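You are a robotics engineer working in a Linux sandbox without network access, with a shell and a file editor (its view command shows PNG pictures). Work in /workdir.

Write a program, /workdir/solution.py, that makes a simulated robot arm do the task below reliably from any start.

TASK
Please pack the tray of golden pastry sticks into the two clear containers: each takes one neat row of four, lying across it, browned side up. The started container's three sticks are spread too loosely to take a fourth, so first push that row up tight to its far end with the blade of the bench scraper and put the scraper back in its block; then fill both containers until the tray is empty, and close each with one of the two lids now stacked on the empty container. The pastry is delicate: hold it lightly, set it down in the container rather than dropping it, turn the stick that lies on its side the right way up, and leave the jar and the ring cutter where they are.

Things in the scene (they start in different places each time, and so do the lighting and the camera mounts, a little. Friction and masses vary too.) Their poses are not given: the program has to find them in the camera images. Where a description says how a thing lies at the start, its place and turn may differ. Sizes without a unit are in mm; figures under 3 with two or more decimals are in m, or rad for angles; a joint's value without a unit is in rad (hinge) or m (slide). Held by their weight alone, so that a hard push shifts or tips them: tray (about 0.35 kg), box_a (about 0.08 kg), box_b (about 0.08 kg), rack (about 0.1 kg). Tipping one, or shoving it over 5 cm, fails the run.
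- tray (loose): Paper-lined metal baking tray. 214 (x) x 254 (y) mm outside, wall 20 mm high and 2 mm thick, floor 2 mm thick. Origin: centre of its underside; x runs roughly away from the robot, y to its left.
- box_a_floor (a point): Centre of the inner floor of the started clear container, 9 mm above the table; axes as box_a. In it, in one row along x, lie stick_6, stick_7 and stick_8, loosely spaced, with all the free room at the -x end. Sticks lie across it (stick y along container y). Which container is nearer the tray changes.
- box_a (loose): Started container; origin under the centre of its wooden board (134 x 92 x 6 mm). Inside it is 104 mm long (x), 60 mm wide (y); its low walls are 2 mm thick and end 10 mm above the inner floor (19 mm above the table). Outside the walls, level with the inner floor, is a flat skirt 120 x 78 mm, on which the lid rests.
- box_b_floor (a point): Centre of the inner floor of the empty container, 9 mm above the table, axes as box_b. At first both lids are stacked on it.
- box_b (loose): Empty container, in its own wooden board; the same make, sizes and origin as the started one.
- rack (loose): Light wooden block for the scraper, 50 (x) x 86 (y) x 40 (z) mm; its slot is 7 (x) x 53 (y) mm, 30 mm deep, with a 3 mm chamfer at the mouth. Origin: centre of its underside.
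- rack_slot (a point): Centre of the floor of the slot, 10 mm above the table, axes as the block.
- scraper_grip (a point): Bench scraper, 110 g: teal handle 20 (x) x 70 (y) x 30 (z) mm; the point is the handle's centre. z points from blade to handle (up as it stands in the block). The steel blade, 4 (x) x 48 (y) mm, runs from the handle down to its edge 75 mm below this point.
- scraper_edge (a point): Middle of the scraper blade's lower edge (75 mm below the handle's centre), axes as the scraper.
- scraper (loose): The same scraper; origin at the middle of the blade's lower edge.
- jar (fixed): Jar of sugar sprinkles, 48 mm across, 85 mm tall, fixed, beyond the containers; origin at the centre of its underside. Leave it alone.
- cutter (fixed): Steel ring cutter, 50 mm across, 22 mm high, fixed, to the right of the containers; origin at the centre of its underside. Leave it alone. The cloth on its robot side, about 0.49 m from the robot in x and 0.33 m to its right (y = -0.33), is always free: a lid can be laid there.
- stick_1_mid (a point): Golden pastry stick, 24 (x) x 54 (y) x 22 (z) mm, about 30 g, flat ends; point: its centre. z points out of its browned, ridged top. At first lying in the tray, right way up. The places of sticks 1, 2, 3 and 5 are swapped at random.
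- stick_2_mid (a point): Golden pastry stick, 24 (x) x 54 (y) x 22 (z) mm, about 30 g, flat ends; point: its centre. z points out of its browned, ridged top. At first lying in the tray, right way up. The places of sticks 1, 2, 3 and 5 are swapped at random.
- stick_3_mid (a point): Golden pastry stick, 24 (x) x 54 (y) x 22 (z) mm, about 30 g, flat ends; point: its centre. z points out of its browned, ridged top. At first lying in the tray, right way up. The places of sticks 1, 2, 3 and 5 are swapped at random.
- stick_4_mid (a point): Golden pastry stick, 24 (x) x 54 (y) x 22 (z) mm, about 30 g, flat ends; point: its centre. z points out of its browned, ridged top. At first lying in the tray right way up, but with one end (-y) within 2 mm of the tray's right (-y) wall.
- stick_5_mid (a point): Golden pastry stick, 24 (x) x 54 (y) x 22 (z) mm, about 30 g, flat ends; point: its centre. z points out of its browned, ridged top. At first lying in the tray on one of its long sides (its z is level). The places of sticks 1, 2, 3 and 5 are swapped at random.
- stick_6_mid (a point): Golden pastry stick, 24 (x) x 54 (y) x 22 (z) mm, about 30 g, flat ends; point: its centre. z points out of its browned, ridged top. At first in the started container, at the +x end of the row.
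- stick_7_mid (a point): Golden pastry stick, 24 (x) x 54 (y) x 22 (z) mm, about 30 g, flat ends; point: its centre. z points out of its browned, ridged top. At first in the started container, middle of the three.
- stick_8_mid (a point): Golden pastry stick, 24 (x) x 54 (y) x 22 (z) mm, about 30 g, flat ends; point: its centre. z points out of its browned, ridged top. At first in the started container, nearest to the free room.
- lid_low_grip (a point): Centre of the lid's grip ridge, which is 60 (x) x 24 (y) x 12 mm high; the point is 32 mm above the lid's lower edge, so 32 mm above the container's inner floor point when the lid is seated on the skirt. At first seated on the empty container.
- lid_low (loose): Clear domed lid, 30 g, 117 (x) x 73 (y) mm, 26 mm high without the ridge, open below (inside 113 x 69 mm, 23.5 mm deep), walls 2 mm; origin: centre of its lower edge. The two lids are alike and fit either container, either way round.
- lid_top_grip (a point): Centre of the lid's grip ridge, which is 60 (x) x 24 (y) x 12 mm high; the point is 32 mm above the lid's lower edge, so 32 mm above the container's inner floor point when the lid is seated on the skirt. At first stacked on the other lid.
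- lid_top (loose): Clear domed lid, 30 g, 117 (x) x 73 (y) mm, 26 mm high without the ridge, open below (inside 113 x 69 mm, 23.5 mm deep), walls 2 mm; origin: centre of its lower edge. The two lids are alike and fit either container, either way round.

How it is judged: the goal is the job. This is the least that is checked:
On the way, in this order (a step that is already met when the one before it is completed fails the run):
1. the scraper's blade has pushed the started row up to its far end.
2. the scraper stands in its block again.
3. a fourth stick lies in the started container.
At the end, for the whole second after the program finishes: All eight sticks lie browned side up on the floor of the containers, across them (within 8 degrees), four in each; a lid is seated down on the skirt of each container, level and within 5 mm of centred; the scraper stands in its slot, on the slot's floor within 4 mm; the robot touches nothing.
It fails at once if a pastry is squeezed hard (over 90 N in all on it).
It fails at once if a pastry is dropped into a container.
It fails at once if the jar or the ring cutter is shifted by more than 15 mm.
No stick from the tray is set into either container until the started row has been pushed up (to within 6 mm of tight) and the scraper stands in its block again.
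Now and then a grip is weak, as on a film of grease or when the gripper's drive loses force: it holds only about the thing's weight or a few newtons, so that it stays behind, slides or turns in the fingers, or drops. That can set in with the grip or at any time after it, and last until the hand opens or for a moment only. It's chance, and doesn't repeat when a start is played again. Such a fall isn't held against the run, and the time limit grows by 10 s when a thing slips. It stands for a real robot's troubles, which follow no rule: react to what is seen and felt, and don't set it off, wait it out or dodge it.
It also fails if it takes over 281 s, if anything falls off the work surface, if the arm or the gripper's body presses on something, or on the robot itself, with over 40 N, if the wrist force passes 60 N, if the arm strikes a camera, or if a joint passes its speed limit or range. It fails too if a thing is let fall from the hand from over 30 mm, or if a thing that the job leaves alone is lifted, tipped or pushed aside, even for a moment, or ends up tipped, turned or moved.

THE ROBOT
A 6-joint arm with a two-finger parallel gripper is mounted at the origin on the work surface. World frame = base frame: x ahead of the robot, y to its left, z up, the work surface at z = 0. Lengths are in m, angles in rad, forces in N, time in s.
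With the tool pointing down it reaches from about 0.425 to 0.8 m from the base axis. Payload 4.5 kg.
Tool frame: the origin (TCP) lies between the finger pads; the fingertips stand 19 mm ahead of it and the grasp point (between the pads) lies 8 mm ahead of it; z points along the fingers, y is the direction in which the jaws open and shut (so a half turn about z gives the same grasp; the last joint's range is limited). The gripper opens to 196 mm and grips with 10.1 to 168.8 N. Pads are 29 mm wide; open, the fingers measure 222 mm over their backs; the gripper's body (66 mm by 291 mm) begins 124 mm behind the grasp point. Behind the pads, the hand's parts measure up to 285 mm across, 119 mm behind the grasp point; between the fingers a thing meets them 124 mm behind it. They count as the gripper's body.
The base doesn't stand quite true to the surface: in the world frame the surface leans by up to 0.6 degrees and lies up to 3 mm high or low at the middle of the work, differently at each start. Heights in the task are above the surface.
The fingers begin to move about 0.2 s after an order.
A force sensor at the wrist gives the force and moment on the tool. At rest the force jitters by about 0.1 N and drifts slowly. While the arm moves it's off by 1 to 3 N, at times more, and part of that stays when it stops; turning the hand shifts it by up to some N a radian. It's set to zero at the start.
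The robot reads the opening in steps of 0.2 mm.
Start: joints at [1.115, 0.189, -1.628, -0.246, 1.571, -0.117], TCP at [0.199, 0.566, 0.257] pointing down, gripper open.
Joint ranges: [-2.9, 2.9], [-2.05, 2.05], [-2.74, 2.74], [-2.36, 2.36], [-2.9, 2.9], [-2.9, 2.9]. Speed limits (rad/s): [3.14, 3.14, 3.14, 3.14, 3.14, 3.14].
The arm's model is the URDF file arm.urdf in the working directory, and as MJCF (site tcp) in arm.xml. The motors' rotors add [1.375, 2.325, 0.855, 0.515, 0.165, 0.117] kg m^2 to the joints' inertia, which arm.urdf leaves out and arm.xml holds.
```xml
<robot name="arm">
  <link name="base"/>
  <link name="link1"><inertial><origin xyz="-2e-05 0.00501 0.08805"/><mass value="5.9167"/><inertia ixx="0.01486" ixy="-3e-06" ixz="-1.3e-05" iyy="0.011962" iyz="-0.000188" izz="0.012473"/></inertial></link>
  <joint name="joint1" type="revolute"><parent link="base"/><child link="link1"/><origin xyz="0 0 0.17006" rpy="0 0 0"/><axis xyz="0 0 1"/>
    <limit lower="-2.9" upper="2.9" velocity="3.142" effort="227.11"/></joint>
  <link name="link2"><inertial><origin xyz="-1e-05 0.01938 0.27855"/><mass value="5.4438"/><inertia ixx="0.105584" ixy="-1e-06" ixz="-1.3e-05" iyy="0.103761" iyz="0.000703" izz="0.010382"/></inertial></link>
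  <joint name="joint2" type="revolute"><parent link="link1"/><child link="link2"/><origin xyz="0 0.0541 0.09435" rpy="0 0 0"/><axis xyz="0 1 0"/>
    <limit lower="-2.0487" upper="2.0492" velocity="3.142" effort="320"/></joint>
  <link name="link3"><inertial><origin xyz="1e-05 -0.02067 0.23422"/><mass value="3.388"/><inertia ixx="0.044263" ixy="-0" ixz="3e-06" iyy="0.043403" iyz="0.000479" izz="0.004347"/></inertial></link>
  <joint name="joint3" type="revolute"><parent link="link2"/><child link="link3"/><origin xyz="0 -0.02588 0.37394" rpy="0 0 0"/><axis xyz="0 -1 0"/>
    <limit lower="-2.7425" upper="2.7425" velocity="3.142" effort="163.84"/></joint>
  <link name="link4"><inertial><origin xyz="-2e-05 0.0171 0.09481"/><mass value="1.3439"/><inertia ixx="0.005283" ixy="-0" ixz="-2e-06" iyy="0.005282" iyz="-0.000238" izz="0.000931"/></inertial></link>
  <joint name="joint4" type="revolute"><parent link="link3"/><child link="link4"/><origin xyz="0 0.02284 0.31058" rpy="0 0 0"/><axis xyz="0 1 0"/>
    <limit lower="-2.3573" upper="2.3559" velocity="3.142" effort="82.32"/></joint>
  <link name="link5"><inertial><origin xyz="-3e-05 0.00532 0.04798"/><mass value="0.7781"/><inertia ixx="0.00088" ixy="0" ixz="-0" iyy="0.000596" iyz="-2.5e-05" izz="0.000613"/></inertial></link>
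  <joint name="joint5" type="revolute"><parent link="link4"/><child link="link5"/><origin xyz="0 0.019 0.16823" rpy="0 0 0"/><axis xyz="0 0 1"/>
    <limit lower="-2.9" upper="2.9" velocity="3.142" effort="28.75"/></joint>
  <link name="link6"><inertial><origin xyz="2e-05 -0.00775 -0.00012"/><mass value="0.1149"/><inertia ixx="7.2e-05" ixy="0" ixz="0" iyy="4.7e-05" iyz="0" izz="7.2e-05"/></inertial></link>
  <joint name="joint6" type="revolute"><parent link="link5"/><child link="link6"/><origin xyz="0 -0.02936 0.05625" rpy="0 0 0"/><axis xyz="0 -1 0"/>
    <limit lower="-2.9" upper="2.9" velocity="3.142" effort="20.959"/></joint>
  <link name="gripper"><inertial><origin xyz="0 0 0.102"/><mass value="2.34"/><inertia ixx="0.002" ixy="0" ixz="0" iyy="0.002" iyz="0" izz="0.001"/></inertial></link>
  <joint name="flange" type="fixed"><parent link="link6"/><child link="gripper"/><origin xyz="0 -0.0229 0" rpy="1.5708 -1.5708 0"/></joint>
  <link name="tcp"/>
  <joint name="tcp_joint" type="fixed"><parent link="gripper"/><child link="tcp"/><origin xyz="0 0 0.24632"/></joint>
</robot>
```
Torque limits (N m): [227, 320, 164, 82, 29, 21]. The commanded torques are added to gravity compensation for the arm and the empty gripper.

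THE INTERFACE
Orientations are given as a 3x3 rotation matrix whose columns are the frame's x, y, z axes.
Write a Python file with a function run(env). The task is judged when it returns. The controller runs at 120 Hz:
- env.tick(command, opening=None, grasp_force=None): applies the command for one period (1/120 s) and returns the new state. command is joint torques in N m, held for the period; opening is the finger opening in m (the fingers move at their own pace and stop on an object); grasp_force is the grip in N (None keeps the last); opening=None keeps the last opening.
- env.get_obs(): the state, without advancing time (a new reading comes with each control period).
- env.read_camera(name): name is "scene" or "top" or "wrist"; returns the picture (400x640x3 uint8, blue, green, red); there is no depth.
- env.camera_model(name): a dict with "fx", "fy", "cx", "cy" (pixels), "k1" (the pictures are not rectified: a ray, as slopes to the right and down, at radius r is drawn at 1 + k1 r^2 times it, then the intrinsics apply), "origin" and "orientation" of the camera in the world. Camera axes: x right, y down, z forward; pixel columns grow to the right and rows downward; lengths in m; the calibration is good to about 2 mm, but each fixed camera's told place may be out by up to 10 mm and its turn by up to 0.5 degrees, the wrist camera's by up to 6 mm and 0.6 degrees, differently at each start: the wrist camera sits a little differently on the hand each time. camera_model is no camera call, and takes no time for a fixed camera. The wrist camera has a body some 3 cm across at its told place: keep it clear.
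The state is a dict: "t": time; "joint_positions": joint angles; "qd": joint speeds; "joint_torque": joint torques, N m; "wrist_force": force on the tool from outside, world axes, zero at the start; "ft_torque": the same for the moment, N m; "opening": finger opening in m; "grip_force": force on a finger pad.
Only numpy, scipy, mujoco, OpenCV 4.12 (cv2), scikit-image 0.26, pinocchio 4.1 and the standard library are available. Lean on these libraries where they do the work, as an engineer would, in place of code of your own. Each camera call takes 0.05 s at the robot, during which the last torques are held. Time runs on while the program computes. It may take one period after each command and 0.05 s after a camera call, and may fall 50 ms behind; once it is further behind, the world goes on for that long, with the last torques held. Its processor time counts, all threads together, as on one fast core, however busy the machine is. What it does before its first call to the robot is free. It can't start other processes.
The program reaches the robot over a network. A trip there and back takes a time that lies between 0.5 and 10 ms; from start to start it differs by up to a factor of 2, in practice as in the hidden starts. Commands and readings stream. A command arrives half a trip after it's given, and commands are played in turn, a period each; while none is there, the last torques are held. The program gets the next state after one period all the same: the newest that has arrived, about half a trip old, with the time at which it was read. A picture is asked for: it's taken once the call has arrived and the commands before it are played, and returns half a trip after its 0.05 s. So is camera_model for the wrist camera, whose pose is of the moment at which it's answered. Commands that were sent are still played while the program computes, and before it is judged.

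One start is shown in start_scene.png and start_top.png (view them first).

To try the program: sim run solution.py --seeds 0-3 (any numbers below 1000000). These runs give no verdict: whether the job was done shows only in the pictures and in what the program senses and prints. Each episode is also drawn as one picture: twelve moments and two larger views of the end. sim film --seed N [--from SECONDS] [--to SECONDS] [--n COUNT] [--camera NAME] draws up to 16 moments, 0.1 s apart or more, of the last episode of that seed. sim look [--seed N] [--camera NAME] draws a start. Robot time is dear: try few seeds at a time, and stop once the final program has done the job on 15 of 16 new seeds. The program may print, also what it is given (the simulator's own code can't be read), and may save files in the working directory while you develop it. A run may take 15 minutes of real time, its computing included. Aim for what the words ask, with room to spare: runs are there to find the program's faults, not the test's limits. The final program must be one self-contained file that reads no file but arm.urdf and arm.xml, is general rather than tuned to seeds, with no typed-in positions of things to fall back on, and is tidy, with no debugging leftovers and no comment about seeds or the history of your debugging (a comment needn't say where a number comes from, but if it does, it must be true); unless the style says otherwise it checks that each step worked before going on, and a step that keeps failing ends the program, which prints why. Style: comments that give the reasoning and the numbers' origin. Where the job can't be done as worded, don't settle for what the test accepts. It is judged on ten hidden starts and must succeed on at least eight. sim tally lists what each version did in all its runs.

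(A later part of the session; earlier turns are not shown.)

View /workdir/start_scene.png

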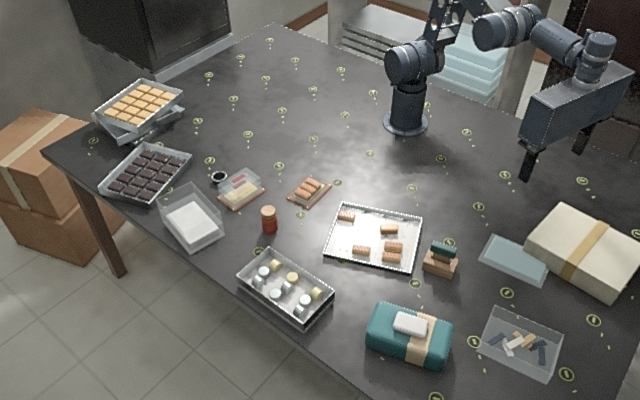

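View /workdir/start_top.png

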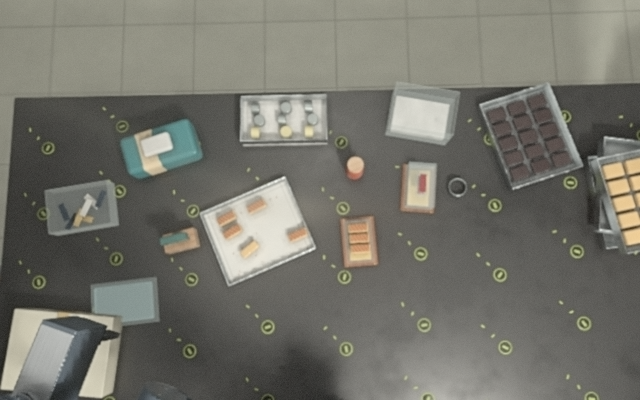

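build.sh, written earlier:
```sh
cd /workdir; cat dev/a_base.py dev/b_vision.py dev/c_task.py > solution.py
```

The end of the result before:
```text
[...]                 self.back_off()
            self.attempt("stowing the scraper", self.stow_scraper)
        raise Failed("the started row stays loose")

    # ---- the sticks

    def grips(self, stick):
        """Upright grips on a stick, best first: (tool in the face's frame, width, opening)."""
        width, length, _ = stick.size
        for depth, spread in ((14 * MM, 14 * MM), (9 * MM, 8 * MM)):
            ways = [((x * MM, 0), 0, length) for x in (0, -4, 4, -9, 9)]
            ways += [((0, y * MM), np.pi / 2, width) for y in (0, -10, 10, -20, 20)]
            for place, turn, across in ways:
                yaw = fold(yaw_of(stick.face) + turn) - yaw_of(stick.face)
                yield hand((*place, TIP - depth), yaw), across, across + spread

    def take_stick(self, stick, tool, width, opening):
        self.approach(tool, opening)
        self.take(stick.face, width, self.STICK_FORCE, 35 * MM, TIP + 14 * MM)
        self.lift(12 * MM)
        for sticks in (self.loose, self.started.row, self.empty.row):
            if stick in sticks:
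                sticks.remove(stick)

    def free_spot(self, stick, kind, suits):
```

```bash
cd /workdir && sh dev/build.sh && wc solution.py && cat dev/a_base.py
```

```bash
cd /workdir && cat dev/b_vision.py
```

```bash
cd /workdir && sed -n 1,480p dev/c_task.py
```

```bash
cd /workdir && sed -n 481,1200p dev/c_task.py
```

```text
 1643 10061 79081 solution.py
"""Pack the pastry sticks into the two containers and close them.

The top camera says roughly where things are. The wrist camera, calibrated against the marks on
the table, measures each thing just before it is handled and checks the result just after.
Everything is planned in the table's frame (z = 0 on its surface), in m, rad, N and s.
"""
import itertools
from dataclasses import dataclass

import cv2
import numpy as np
import pinocchio as pin
from scipy.optimize import least_squares

cv2.setNumThreads(1)  # processor time of all threads counts as robot time

MM = 1e-3
DT = 1 / 120

# Sizes from the task description.
STICK = np.array([24, 54, 22]) * MM
TRAY = np.array([214, 254, 20]) * MM
TRAY_FLOOR = 2 * MM
BOARD = np.array([134, 92, 6]) * MM
BOX_INSIDE = np.array([104, 60]) * MM
BOX_FLOOR, BOX_RIM = 9 * MM, 19 * MM
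LID = np.array([117, 73, 26]) * MM
RIDGE = np.array([60, 24, 12]) * MM
LID_HEIGHT = LID[2] + RIDGE[2]
LID_PARK = np.array([0.49, -0.33])  # where the task suggests laying a lid
RACK = np.array([50, 86, 40]) * MM
SLOT_FLOOR = 10 * MM
HANDLE = np.array([20, 70, 30]) * MM
BLADE = np.array([4, 48, 75]) * MM  # z: from the handle's centre to the edge
JAR = np.array([48, 48, 85]) * MM
CUTTER = np.array([50, 50, 22]) * MM
TIP = 19 * MM  # fingertips ahead of the TCP
PAD, FINGER = 29 * MM, 13 * MM  # a finger's width and thickness
OPEN = 196 * MM

# Sizes as they show in calibrated wrist pictures, where blur makes bright things a little larger.
CRUST = np.array([18.7, 48, 0]) * MM  # the browned patch on a stick's top
DOUGH = np.array([22.5, 53, 0]) * MM  # a stick's plain face
LABEL = np.array([49, 17, 0]) * MM  # the red label on a lid's ridge
TRAY_TOP = np.array([218, 258, 0]) * MM
BOARD_TOP = np.array([134.4, 92.6, 0]) * MM
RACK_TOP = np.array([51.7, 88.2, 0]) * MM
HANDLE_SEEN = np.array([18.4, 67, 30]) * MM  # less its rounded edges


class Failed(Exception):
    """The job cannot go on."""


class Retry(Exception):
    """One attempt at a step went wrong; the step can be tried again after a fresh look."""


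# ---------------------------------------------------------------------------------- geometry

def frame(position, yaw=0.0, pitch=0.0, roll=0.0):
    """4x4 pose from a position and z-y-x Euler angles."""
    pose = np.eye(4)
    pose[:3, :3] = pin.rpy.rpyToMatrix(roll, pitch, yaw)
    pose[:3, 3] = position
    return pose


def shift(x=0.0, y=0.0, z=0.0):
    return frame((x, y, z))


def hand(position, yaw=0.0, tilt=0.0):
    """Tool pose: pointing down, then tilted about the jaw axis (positive: wrist towards +x)."""
    return frame(position, yaw, tilt, np.pi)


def twist(vector):
    """4x4 pose from a translation and a rotation vector."""
    pose = shift(*vector[:3])
    pose[:3, :3] = pin.exp3(np.array(vector[3:6], float))
    return pose


def apply(pose, points):
    return points @ pose[:3, :3].T + pose[:3, 3]


def relative(reference, pose):
    return np.linalg.inv(reference) @ pose


def yaw_of(pose):
    return np.arctan2(pose[1, 0], pose[0, 0])


def fold(angle):
    """The same line direction within +-90 degrees: things and grips repeat every half turn."""
    return (angle + np.pi / 2) % np.pi - np.pi / 2


def at_height(pose, z):
    return shift(z=z - pose[2, 3]) @ pose


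def apart(a, b):
    """Horizontal distance between two poses."""
    return np.linalg.norm(a[:2, 3] - b[:2, 3])


def bearing_of(pose):
    return np.arctan2(pose[1, 3], pose[0, 3])


def wrist_turn(tool):
    """The hand's yaw counted from straight away from the base: the last joint's angle, negated."""
    return (yaw_of(tool) - bearing_of(tool) + np.pi) % (2 * np.pi) - np.pi


def upright(tool):
    """The same tool pose without its slant."""
    return hand(tool[:3, 3], yaw_of(tool))


def line(start, goal):
    """The straight way between two tool poses, as a function of the share of it that is done.

    Euler angles are interpolated, so that the hand never turns through its back.
    """
    def coordinates(pose):
        roll, pitch, _ = pin.rpy.matrixToRpy(pose[:3, :3] @ np.diag([1.0, -1, -1]))
        return np.r_[pose[:3, 3], bearing_of(pose) + wrist_turn(pose), pitch, roll + np.pi]

    first, last = coordinates(start), coordinates(goal)

    def pose_at(share):
        now = first + share * (last - first)
        return frame(now[:3], *now[3:])

    return pose_at


def corners(size):
    return np.array([(x, y, z) for x in (-1, 1) for y in (-1, 1) for z in (-1, 1)]) * size / 2


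def box_distance(points, centre, size):
    """Signed distance from points to an axis-aligned box, in two or three dimensions."""
    excess = np.abs(points - centre) - np.asarray(size) / 2
    return np.linalg.norm(np.maximum(excess, 0), axis=-1) + np.minimum(excess.max(-1), 0)


def shell(pose, size, top=True, step=5 * MM):
    """Points on the sides, and the top, of a box that is centred on the pose."""
    size = np.asarray(size)
    axes = [np.linspace(-s / 2, s / 2, int(np.ceil(s / step)) + 1) for s in size]
    points = np.stack(np.meshgrid(*axes), -1).reshape(-1, 3)
    on_side = (np.abs(points[:, :2]) > size[:2] / 2 - 1e-9).any(1)
    return apply(pose, points[on_side | (top & (points[:, 2] > size[2] / 2 - 1e-9))])


# --------------------------------------------------------------------------------------- arm

class Arm:
    """Computed-torque control along straight tool paths, and the gripper."""

    # About 3 Hz: still damped with the worst network delay in a model of the arm.
    KP, KD, KI = 360.0, 28.0, 1500.0
    # The arm has a resonance at about 35 Hz (seen in the wrist force), which delayed speed
    # feedback would drive. These weights on the last three readings cancel that frequency.
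    NOTCH = np.array([0.38, 0.24, 0.38])
    # Joint friction, fitted to a slow sine sweep. The Coulomb part is adapted while moving.
    COULOMB = np.array([2.3, 5.2, 2.0, 0.94, 0.345, 0.28])
    VISCOUS = np.array([2.7, 3.0, 1.4, 0.65, 0.2, 0.17])
    ROTORS = [1.375, 2.325, 0.855, 0.515, 0.165, 0.117]
    JOINT_SPEED = 2.0  # two thirds of the limit
    # Forces that count as a bump: above the sensor's error and the hand's inertia at that pace.
    BUMP_SLOW, BUMP_FAST = 7.0, 15.0

    def __init__(self, env):
        self.env = env
        self.model = pin.buildModelFromUrdf("arm.urdf")
        self.model.armature[:] = self.ROTORS
        self.model.gravity.setZero()  # the robot compensates gravity itself
        self.data = self.model.createData()
        self.tcp = self.model.getFrameId("tcp")
        self.base = np.eye(4)  # the robot's base in the table's frame; set by the calibration
        self.obs = env.get_obs()
        self.q, self.v = self.joints, np.zeros(6)
        self.sent = [(self.q, self.v)] * 3
        self.v_errors = [np.zeros(6)] * 3
        self.integral, self.friction = np.zeros(6), self.COULOMB.copy()
        self.force = np.zeros(3)
        self.opening, self.grip_force = OPEN, None
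        self.held_width = None  # the opening at which the present grip closed
        self.faltered = False  # whether the present grip's force has sagged at some time
        self.lost_at = None  # the tool's pose when the last thing slipped out

    @property
    def joints(self):
        return np.array(self.obs["joint_positions"])

    @property
    def pose(self):
        """The commanded tool pose."""
        return self.fk(self.q)

    @property
    def measured(self):
        return self.fk(self.joints)

    def fk(self, q):
        pin.framesForwardKinematics(self.model, self.data, q)
        return self.base @ self.data.oMf[self.tcp].homogeneous

    def ik(self, pose, q, iterations):
        """Damped Newton steps from q."""
        for _ in range(iterations):
            now = self.fk(q)
            error = np.array([pose[:3, 3] - now[:3, 3], pin.log3(pose[:3, :3] @ now[:3, :3].T)])
            error = (error @ self.base[:3, :3]).ravel()
            if error @ error < 1e-14:
                break
            jac = pin.computeFrameJacobian(self.model, self.data, q, self.tcp,
                                           pin.LOCAL_WORLD_ALIGNED)
            dq = jac.T @ np.linalg.solve(jac @ jac.T + 1e-6 * np.eye(6), error)
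            q = q + dq / max(1, np.abs(dq).max() / 0.3)
        return q

    def solves(self, q, pose, margin):
        """Whether q reaches the pose, inside the joint ranges and with the elbow bent."""
        return (np.abs(self.fk(q) - pose).max() < 1e-3 and q[2] < -0.4
                and np.all(np.abs(q) < self.model.upperPositionLimit - margin))

    def trace(self, way, q, margin):
        """Joint angles at twelve steps along a way that starts at q; None if it leaves the reach."""
        path = [q]
        for share in np.linspace(0, 1, 13)[1:]:
            path.append(self.ik(way(share), path[-1], 8))
            if not self.solves(path[-1], way(share), margin):
                return None
        return path

    def can_follow(self, *poses):
        """Whether the arm could go through these poses in turn, with some room in its joints."""
        q = np.array([bearing_of(poses[0]), 0.5, -2.0, -0.93, np.pi / 2, -wrist_turn(poses[0])])
        path = [self.ik(poses[0], q, 25)]
        if not self.solves(path[0], poses[0], 0.08):
            return False
        for start, goal in zip(poses, poses[1:]):
            path = self.trace(line(start, goal), path[-1], 0.08)
            if path is None:
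                return False
        return True

    def send(self, torque):
        self.obs = self.env.tick(torque, self.opening, self.grip_force)
        self.force += 0.3 * (np.asarray(self.obs["wrist_force"]) - self.force)

    def step(self, q_next):
        """One control period towards q_next."""
        v = (q_next - self.q) / DT
        accel = (v - self.v) / DT
        self.q, self.v = q_next, v
        # A reading is about two periods older than the command: compare like with like.
        self.sent = self.sent[1:] + [(q_next, v)]
        q = self.joints
        error = self.sent[0][0] - q
        self.v_errors = self.v_errors[1:] + [self.sent[0][1] - self.obs["qd"]]
        v_error = self.NOTCH @ self.v_errors
        real_error = error - np.clip(error, -6e-5, 6e-5)  # ignore the encoders' noise
        mass = pin.crba(self.model, self.data, q)
        mass = np.triu(mass) + np.triu(mass, 1).T
        self.integral = np.clip(self.integral + mass @ real_error * self.KI * DT,
                                -3 * self.COULOMB, 3 * self.COULOMB)
        # Friction is fed forward along the motion; at rest, towards the target to break stiction.
        moving = np.tanh(v / 0.004)
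        self.friction = np.clip(self.friction + 600 * DT * moving * (mass @ error) * (abs(v) > 0.02),
                                0.4 * self.COULOMB, 1.8 * self.COULOMB)
        direction = moving + 0.8 * np.tanh(real_error / 4e-4) * (1 - abs(moving))
        self.send(pin.rnea(self.model, self.data, q, v, accel + self.KP * error + self.KD * v_error)
                  + self.integral + self.VISCOUS * v + self.friction * direction)

    def wait(self, seconds):
        for _ in range(round(seconds / DT)):
            self.step(self.q)

    def idle(self):
        """Leave the arm to its friction, since a torque held during computing would move it."""
        self.integral[:] = 0
        self.send(np.zeros(6))

    def halt(self):
        """Brake, gently enough for the wrist, and hold the place where the arm really is."""
        speed = self.v
        for share in np.linspace(1, 0, int(np.abs(speed).max() / (8 * DT)) + 1)[1:]:  # 8 rad/s^2
            self.step(self.q + speed * share * DT)
        self.q, self.v = self.joints, np.zeros(6)
        self.sent = [(self.q, self.v)] * 3
        self.integral[:] = 0
        self.wait(0.15)

    def check_grip(self):
        """Stop if the fingers have closed on past the thing that they held."""
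        if self.held_width is None:
            return
        self.faltered |= self.obs["grip_force"] < 0.6 * self.grip_force
        if self.obs["opening"] < self.held_width - 4 * MM:
            self.held_width, self.lost_at = None, self.pose
            self.halt()
            raise Retry("it slipped out of the fingers")

    def move(self, goal, speed=0.3, guarded=True):
        """Minimum-jerk straight move at the given mean speed; raises Retry on a bump."""
        start = self.pose
        if np.abs(goal - start).max() < 1e-4:
            return
        way, distance = line(start, goal), np.linalg.norm((goal - start)[:3, 3])
        path = self.trace(way, self.q, 0.03)
        if path is None:
            raise Retry("the way to %s is out of reach" % np.round(goal[:3, 3], 3))
        turn = 12 * np.abs(np.diff(path, axis=0)).max()
        # A minimum-jerk move peaks at 1.875 times its mean speed and 5.8 d / t^2 (1.7 m/s^2 here).
        duration = max(distance / speed, 1.875 * turn / self.JOINT_SPEED,
                       np.sqrt(5.8 * distance / 1.7), np.sqrt(5.8 * turn / 8), 0.25)
        if self.held_width is not None:  # vertical acceleration adds to what the grip must bear
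            duration = max(duration, np.sqrt(5.8 * abs((goal - start)[2, 3]) / 0.7))
        bias, bump = self.force.copy(), self.BUMP_SLOW if speed < 0.05 else self.BUMP_FAST
        for u in np.linspace(0, 1, int(duration / DT) + 1)[1:]:
            self.step(self.ik(way(u ** 3 * (10 - 15 * u + 6 * u * u)), self.q, 3))
            self.check_grip()
            if guarded and np.linalg.norm(self.force - bias) > bump:
                self.halt()
                raise Retry("the hand bumped into something")

    def rise(self, z, speed=0.3):
        """Straight up to at least z. Unguarded, because it is also the way out of a contact."""
        if self.pose[2, 3] < z:
            self.move(at_height(self.pose, z), speed, guarded=False)

    def touch_down(self, lowest):
        """Sink slowly until something bears 3 N, at most to `lowest`; returns the TCP's height."""
        self.wait(0.15)
        pose, bias, speed = self.pose, self.force[2], 0.0
        while pose[2, 3] > lowest:
            speed = min(speed + 0.1 * DT, 0.015)
            pose[2, 3] -= speed * DT
            self.step(self.ik(pose, self.q, 3))
            self.check_grip()
            if self.force[2] - bias > 3.0:
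                height = self.measured[2, 3]
                self.halt()
                self.rise(height + 0.3 * MM)  # unload, so that the opening fingers drag nothing
                return height
        self.wait(0.1)
        return lowest

    def set_fingers(self, opening, force=None):
        """Order an opening and wait until the fingers have got there or have stopped."""
        self.opening, self.grip_force = opening, force
        recent = []
        for tick in range(round(2.0 / DT)):
            self.step(self.q)
            recent = recent[-11:] + [self.obs["opening"]]
            # They only start 0.2 s after the order.
            if abs(recent[-1] - opening) < 1 * MM or (tick * DT > 0.4 and np.ptp(recent) < 0.3 * MM):
                break

    def grip(self, width, force):
        """Close on a thing of the given width; raises Retry if something else is felt."""
        self.set_fingers(0.0, force)
        # A stick with a plain face up is 22 or 24 mm wide; everything else is known exactly.
        if abs(self.obs["opening"] - width) > (2.6 if width == STICK[2] else 1.4) * MM:
            felt = self.obs["opening"]
            self.release(max(felt, width) + 8 * MM)
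            raise Retry("the fingers closed to %.1f mm instead of %.0f" % (felt / MM, width / MM))
        self.held_width, self.faltered = self.obs["opening"], False

    def release(self, opening):
        self.held_width = None
        self.set_fingers(opening)
```

```text

# ------------------------------------------------------------------------------------ vision

class View:
    """One picture with its camera's pose, and the colour channels that things stand out in."""

    HAND_ROW = 266  # the gripper's body hides the wrist picture from about this row down

    def __init__(self, image, lens, camera, tool=None, opening=None):
        self.lens, self.camera, self.tool = lens, camera, tool
        self.visible = np.ones(image.shape[:2], np.uint8)
        if tool is not None:
            self.visible[self.HAND_ROW:] = 0
            for side in (-1, 1):
                finger = corners(np.array([PAD + 3 * MM, FINGER + 3 * MM, 0.12]))
                finger += (0, side * (opening + FINGER + 2 * MM) / 2, TIP + MM - 0.06)
                outline = self.project(apply(tool, finger)).round().astype(np.int32)
                cv2.fillConvexPoly(self.visible, cv2.convexHull(outline), 0)
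        # The table and the tray are grey, which gives the colour of the light.
        sample = image[:self.HAND_ROW:4, ::4].reshape(-1, 3).astype(float)
        grey = sample[(np.ptp(sample, axis=1) < 0.2 * sample.max(1)) & (sample.max(1) > 40)].mean(0)
        blue, green, red = cv2.split(image * (grey.mean() / grey).astype(np.float32))
        # Differences rather than ratios: blur mixes them linearly, so that edges stay in place.
        self.bright = (red + green + blue) / 3
        self.warm = red - blue  # pastry and wood
        # Weighted so that grey and plain dough are both near zero: only crust and red things show.
        self.brown = 0.62 * red + 0.38 * blue - green
        self.teal = green - red
        # Measured hues: container floor -0.07, dough 0.02, crust and board 0.2, jar 0.4, label 0.7.
        self.hue = self.brown / np.maximum(self.warm, 20)

    def likeness(self, kind):
        """How much each pixel looks like a kind of surface, from 0 to 1."""
        warm = ramp(self.warm, 15, 40) * ramp(self.hue, -0.4, -0.2)  # less the table's green marks
        if kind == "crust":
            return warm * ramp(self.hue, 0.06, 0.16) * ramp(-self.hue, -0.42, -0.33)
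        if kind == "dough":
            return warm * ramp(self.hue, -0.06, -0.02) * ramp(-self.hue, -0.16, -0.08)
        if kind == "label":
            return ramp(self.brown, 12, 25) * ramp(self.hue, 0.42, 0.55)
        if kind == "handle":
            return ramp(self.teal, 3, 16) * ramp(-self.warm, -6, 4)
        if kind == "block":
            return np.maximum(warm, self.likeness("handle"))
        if kind == "rim":  # a thin bright line, which glare on the table never is
            return ramp(cv2.morphologyEx(self.bright, cv2.MORPH_TOPHAT, np.ones((7, 7))), 5, 50)
        if kind == "cutter":  # colourless fine detail: its bright rim beside its dark wall
            detail = np.abs(self.bright - cv2.medianBlur(self.bright.astype(np.uint8), 15))
            return ramp(detail, 4, 20) * ramp(-np.abs(self.warm), -14, -7)
        if kind == "tray":
            return np.maximum(ramp(self.bright, 60, 200), warm)
        return warm

    def project(self, points):
        local = apply(np.linalg.inv(self.camera), points)
        slope = local[..., :2] / np.maximum(local[..., 2:], 0.01)
        # Far outside the picture the distortion polynomial would fold back into it.
        slope *= 1 + self.lens["k1"] * np.minimum((slope ** 2).sum(-1, keepdims=True), 3.0)
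        return slope * (self.lens["fx"], self.lens["fy"]) + (self.lens["cx"], self.lens["cy"])

    def rays(self, pixels):
        drawn = (pixels - (self.lens["cx"], self.lens["cy"])) / (self.lens["fx"], self.lens["fy"])
        slope = drawn
        for _ in range(6):
            slope = drawn / (1 + self.lens["k1"] * (slope ** 2).sum(-1, keepdims=True))
        return np.concatenate([slope, np.ones_like(slope[..., :1])], -1)

    @staticmethod
    def sample(channel, pixels):
        pixels = np.atleast_3d(pixels.T).T.astype(np.float32)
        return cv2.remap(channel, pixels[..., 0], pixels[..., 1], cv2.INTER_LINEAR)

    def sees(self, pixels):
        return self.sample(self.visible.astype(np.float32), pixels) > 0.99

    def colour(self, channel, points):
        """Median of a channel over the visible ones of some points; nan if none is."""
        pixels = self.project(points)
        values = self.sample(getattr(self, channel), pixels)[self.sees(pixels)]
        return np.median(values) if len(values) else np.nan


def ramp(values, low, high):
    return np.clip((values - low) / (high - low), 0, 1).astype(np.float32)


def search(view, kind, size, centre, extent, yaws, step=1.5 * MM, rim=4 * MM, least=0.4,
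           band=1.0):
    """Find level rectangles that look like the kind of surface inside, and unlike it on a rim.

    Looks within +-extent of the centre, at its height; of the inside only a band along the
    border counts. Returns poses, best first, with their scores.
    """
    radius = int((np.hypot(*size[:2]) / 2 + rim) / step) + 1
    half = (np.broadcast_to(extent, 2) / step).astype(int) + radius
    x, y = np.meshgrid(*(np.arange(-h, h + 1) * step for h in half), indexing="ij")
    grid = np.stack([x, y, 0 * x], -1) + centre
    pixels = view.project(grid)
    seen = view.sees(pixels).astype(np.float32)
    plan = view.sample(view.likeness(kind), pixels) * seen

    def mean_under(kernel):
        """Mean over the visible part; a mostly hidden place scores low instead."""
        total, share = (cv2.matchTemplate(image, kernel / kernel.sum(), cv2.TM_CCORR)
                        for image in (plan, seen))
        return total / np.maximum(share, 0.7)

    offsets = np.moveaxis(np.mgrid[-radius:radius + 1, -radius:radius + 1], 0, -1) * step
    scores = []
    for yaw in yaws:
        distance = box_distance(offsets @ frame((0, 0, 0), yaw)[:2, :2], 0, size[:2])
        if kind == "cutter":  # the one round thing
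            distance = np.linalg.norm(offsets, axis=-1) - size[0] / 2
        inside = ramp(-distance, -step / 2, step / 2)
        around = ramp(rim - distance, -step / 2, step / 2) - inside
        inside *= ramp(band + distance, -step / 2, step / 2)
        scores.append(mean_under(inside) - mean_under(around))
    best, best_yaw = np.max(scores, 0), np.argmax(scores, 0)
    grid = grid[radius:-radius, radius:-radius]
    found = []
    while best.max() > least and len(found) < 12:
        index = np.unravel_index(best.argmax(), best.shape)
        pose = frame(grid[index], yaws[best_yaw[index]])
        found.append((pose, best[index]))
        local = apply(np.linalg.inv(pose), grid)[..., :2]
        best[box_distance(local, 0, size[:2]) < 0.3 * min(size[:2])] = 0
    return found


def outline(size, eye):
    """Points, with their directions, on the edges that bound a box as seen from the eye."""
    points, directions = [], []
    for axis in range(3):
        if size[axis] == 0:
            continue
        a, b = (axis + 1) % 3, (axis + 2) % 3
        count = int(np.clip(size[axis] / (2 * MM), 6, 40))
        for sign_a in (-1, 1):
            for sign_b in (-1, 1):
                if (sign_a * eye[a] > size[a] / 2) != (sign_b * eye[b] > size[b] / 2):
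                    edge = np.zeros((count, 3))
                    # Corners are rounded by blur, so the last 2.5 mm are left out.
                    edge[:, axis] = np.linspace(-1, 1, count) * (size[axis] / 2 - 2.5 * MM)
                    edge[:, a], edge[:, b] = sign_a * size[a] / 2, sign_b * size[b] / 2
                    points.append(edge)
                    directions.append(np.tile(np.eye(3)[axis], (count, 1)))
    return np.vstack(points), np.vstack(directions)


def find_edges(view, channel, pose, size, reach):
    """For points on a box's outline: the nearby place where the channel falls off outwards."""
    points, directions = outline(size, relative(pose, view.camera)[:3, 3])
    pixels = view.project(apply(pose, points))
    normals = (view.project(apply(pose, points + MM * directions)) - pixels)[:, ::-1] * (1, -1)
    normals /= np.linalg.norm(normals, axis=1, keepdims=True) + 1e-9
    normals *= np.sign((normals * (pixels - view.project(pose[:3, 3]))).sum(1))[:, None]
    offsets = np.arange(-reach - 2, reach + 2.1, 0.5)
    lines = pixels[:, None] + normals[:, None] * offsets[:, None]
    profile = view.sample(getattr(view, channel), lines)
    fall = profile[:, :-6] - profile[:, 6:]  # over three pixels, the width of the colour blur
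    offsets = offsets[3:-3]
    peak = 1 + np.argmax((fall * (1 - 0.4 * (offsets / reach) ** 2))[:, 1:-1], 1)
    before, at, after = (fall[np.arange(len(fall)), peak + k] for k in (-1, 0, 1))
    fine = np.clip(0.5 * (before - after) / np.minimum(before - 2 * at + after, -1e-6), -2, 2)
    targets = pixels + normals * (offsets[peak] + 0.5 * fine)[:, None]
    seen = view.sees(np.stack([pixels - 2 * normals, pixels + 2 * normals], 1)).all(1)
    clear = at > max(4.0, 0.3 * np.median(at[seen])) if seen.any() else seen
    return points[seen], normals[seen], targets[seen], clear[seen]


LYING = (10 * MM, 10 * MM, 0, 0, 0, 0.2)  # a thing on a known support: only x, y and yaw are free
LEVEL = (10 * MM, 10 * MM, 10 * MM, 0, 0, 0.2)
FREE = (10 * MM, 10 * MM, 10 * MM, 0.15, 0.15, 0.2)


def fit(views, channel, pose, size, freedom=LYING, reaches=(5, 3, 2, 2)):
    """Refine a box's pose on its outline in one or more views.

    freedom: how far the given pose may be out, along and about its own axes.
    Returns the pose and the share of the visible outline that lies within a pixel of an edge.
    """
    freedom, x = np.array(freedom), np.zeros(6)
    for reach in reaches:
        edges = [find_edges(v, channel, pose @ twist(x * freedom), size, reach) for v in views]
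        clear = np.concatenate([edge[3] for edge in edges])
        if clear.sum() < 12:
            return pose, 0.0

        def misses(x):
            moved = pose @ twist(x * freedom)
            return np.concatenate([((v.project(apply(moved, points)) - targets) * normals).sum(1)
                                   for v, (points, normals, targets, _) in zip(views, edges)])

        miss = misses(x)
        jac = np.stack([(misses(x + 1e-3 * e) - miss) / 1e-3 for e in np.eye(6)], 1)
        dx = np.zeros(6)
        for _ in range(4):  # reweighted least squares, with a Cauchy loss against stray edges
            weight = clear / (1 + ((miss + jac @ dx) / (0.3 * reach)) ** 2)
            dx = -np.linalg.solve(jac.T * weight @ jac + np.eye(6), jac.T * weight @ miss + x)
        x = x + dx
    return pose @ twist(x * freedom), np.mean(clear & (np.abs(misses(x)) < 1))


def on_table(camera, rays):
    """Where camera rays meet the plane z = 0."""
    rays = rays @ camera[:3, :3].T
    return camera[:2, 3] - rays[..., :2] * camera[2, 3] / rays[..., 2:]


def circle_centre(points):
    return np.linalg.lstsq(np.c_[2 * points, np.ones(len(points))], (points ** 2).sum(1),
                           rcond=None)[0][:2]


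def find_rings(view):
    """Camera rays to the centre line of each whole green ring printed on the table."""
    mask = ((view.brown < -8) & (view.teal > 0) & (view.visible > 0)).astype(np.uint8)
    rings = []
    for contour in cv2.findContours(mask, cv2.RETR_EXTERNAL, cv2.CHAIN_APPROX_NONE)[0]:
        if len(contour) < 30:
            continue
        border = contour[np.linspace(0, len(contour), 32, endpoint=False).astype(int), 0]
        flat = on_table(view.camera, view.rays(border))
        radii = np.linalg.norm(flat - circle_centre(flat), axis=1)
        if radii.std() > 0.9 * MM or not 12 * MM < radii.mean() < 25 * MM:  # they measure 17 mm
            continue
        centre = np.array(cv2.fitEllipse(contour)[0])
        spokes = centre + (border - centre)[:, None] * np.linspace(0.66, 1.2, 20)[:, None]
        weight = view.sample(-view.brown, spokes)
        weight = np.maximum(weight - 0.4 * weight.max(1, keepdims=True), 1e-6)[..., None]
        rings.append(view.rays((spokes * weight).sum(1) / weight.sum(1)))
    return rings


def calibrate(views, mount):
    """The camera's mount and the table's plane that put each ring in one place in all views.

    Returns the mount, the base's pose on the table, and the worst standard error of a position.
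    """
    sightings, places, labels = [], [], []
    for view in views:
        for rays in find_rings(view):
            place = circle_centre(on_table(view.camera, rays))
            # Rings are over 100 mm apart, the told calibration is out by under 20 mm.
            same = [i for i, known in enumerate(places) if np.linalg.norm(known - place) < 0.04]
            labels.append(same[0] if same else len(places))
            places += [] if same else [place]
            sightings.append((view.tool, rays))
    labels = np.array(labels)
    if len(labels) - len(places) < 8:
        return mount, np.eye(4), np.inf
    middle = np.mean(places, 0)
    # The task's tolerances as priors: mount (6), table height (1) and lean (2).
    prior = np.array([4 * MM] * 3 + [0.007] * 3 + [3 * MM, 0.007, 0.007])

    def unpack(x):
        x = x * prior
        table = shift(*middle, x[6]) @ twist([0, 0, 0, x[7], x[8], 0]) @ shift(*-middle)
        return mount @ twist(x[:6]), np.linalg.inv(table)

    def residuals(x):
        trial, base = unpack(x)
        seen = np.array([circle_centre(on_table(base @ tool @ trial, rays))
                         for tool, rays in sightings])
        means = np.array([seen[labels == i].mean(0) for i in range(len(places))])
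        return np.r_[(seen - means[labels]).ravel() / (0.1 * MM), x / 2]

    result = least_squares(residuals, np.zeros(9), ftol=1e-3)
    result = least_squares(residuals, result.x, loss="soft_l1", ftol=1e-4)
    errors = np.sqrt(np.diag(np.linalg.inv(result.jac.T @ result.jac))) * prior
    return *unpack(result.x), errors[[0, 1, 2, 6]].max()
```

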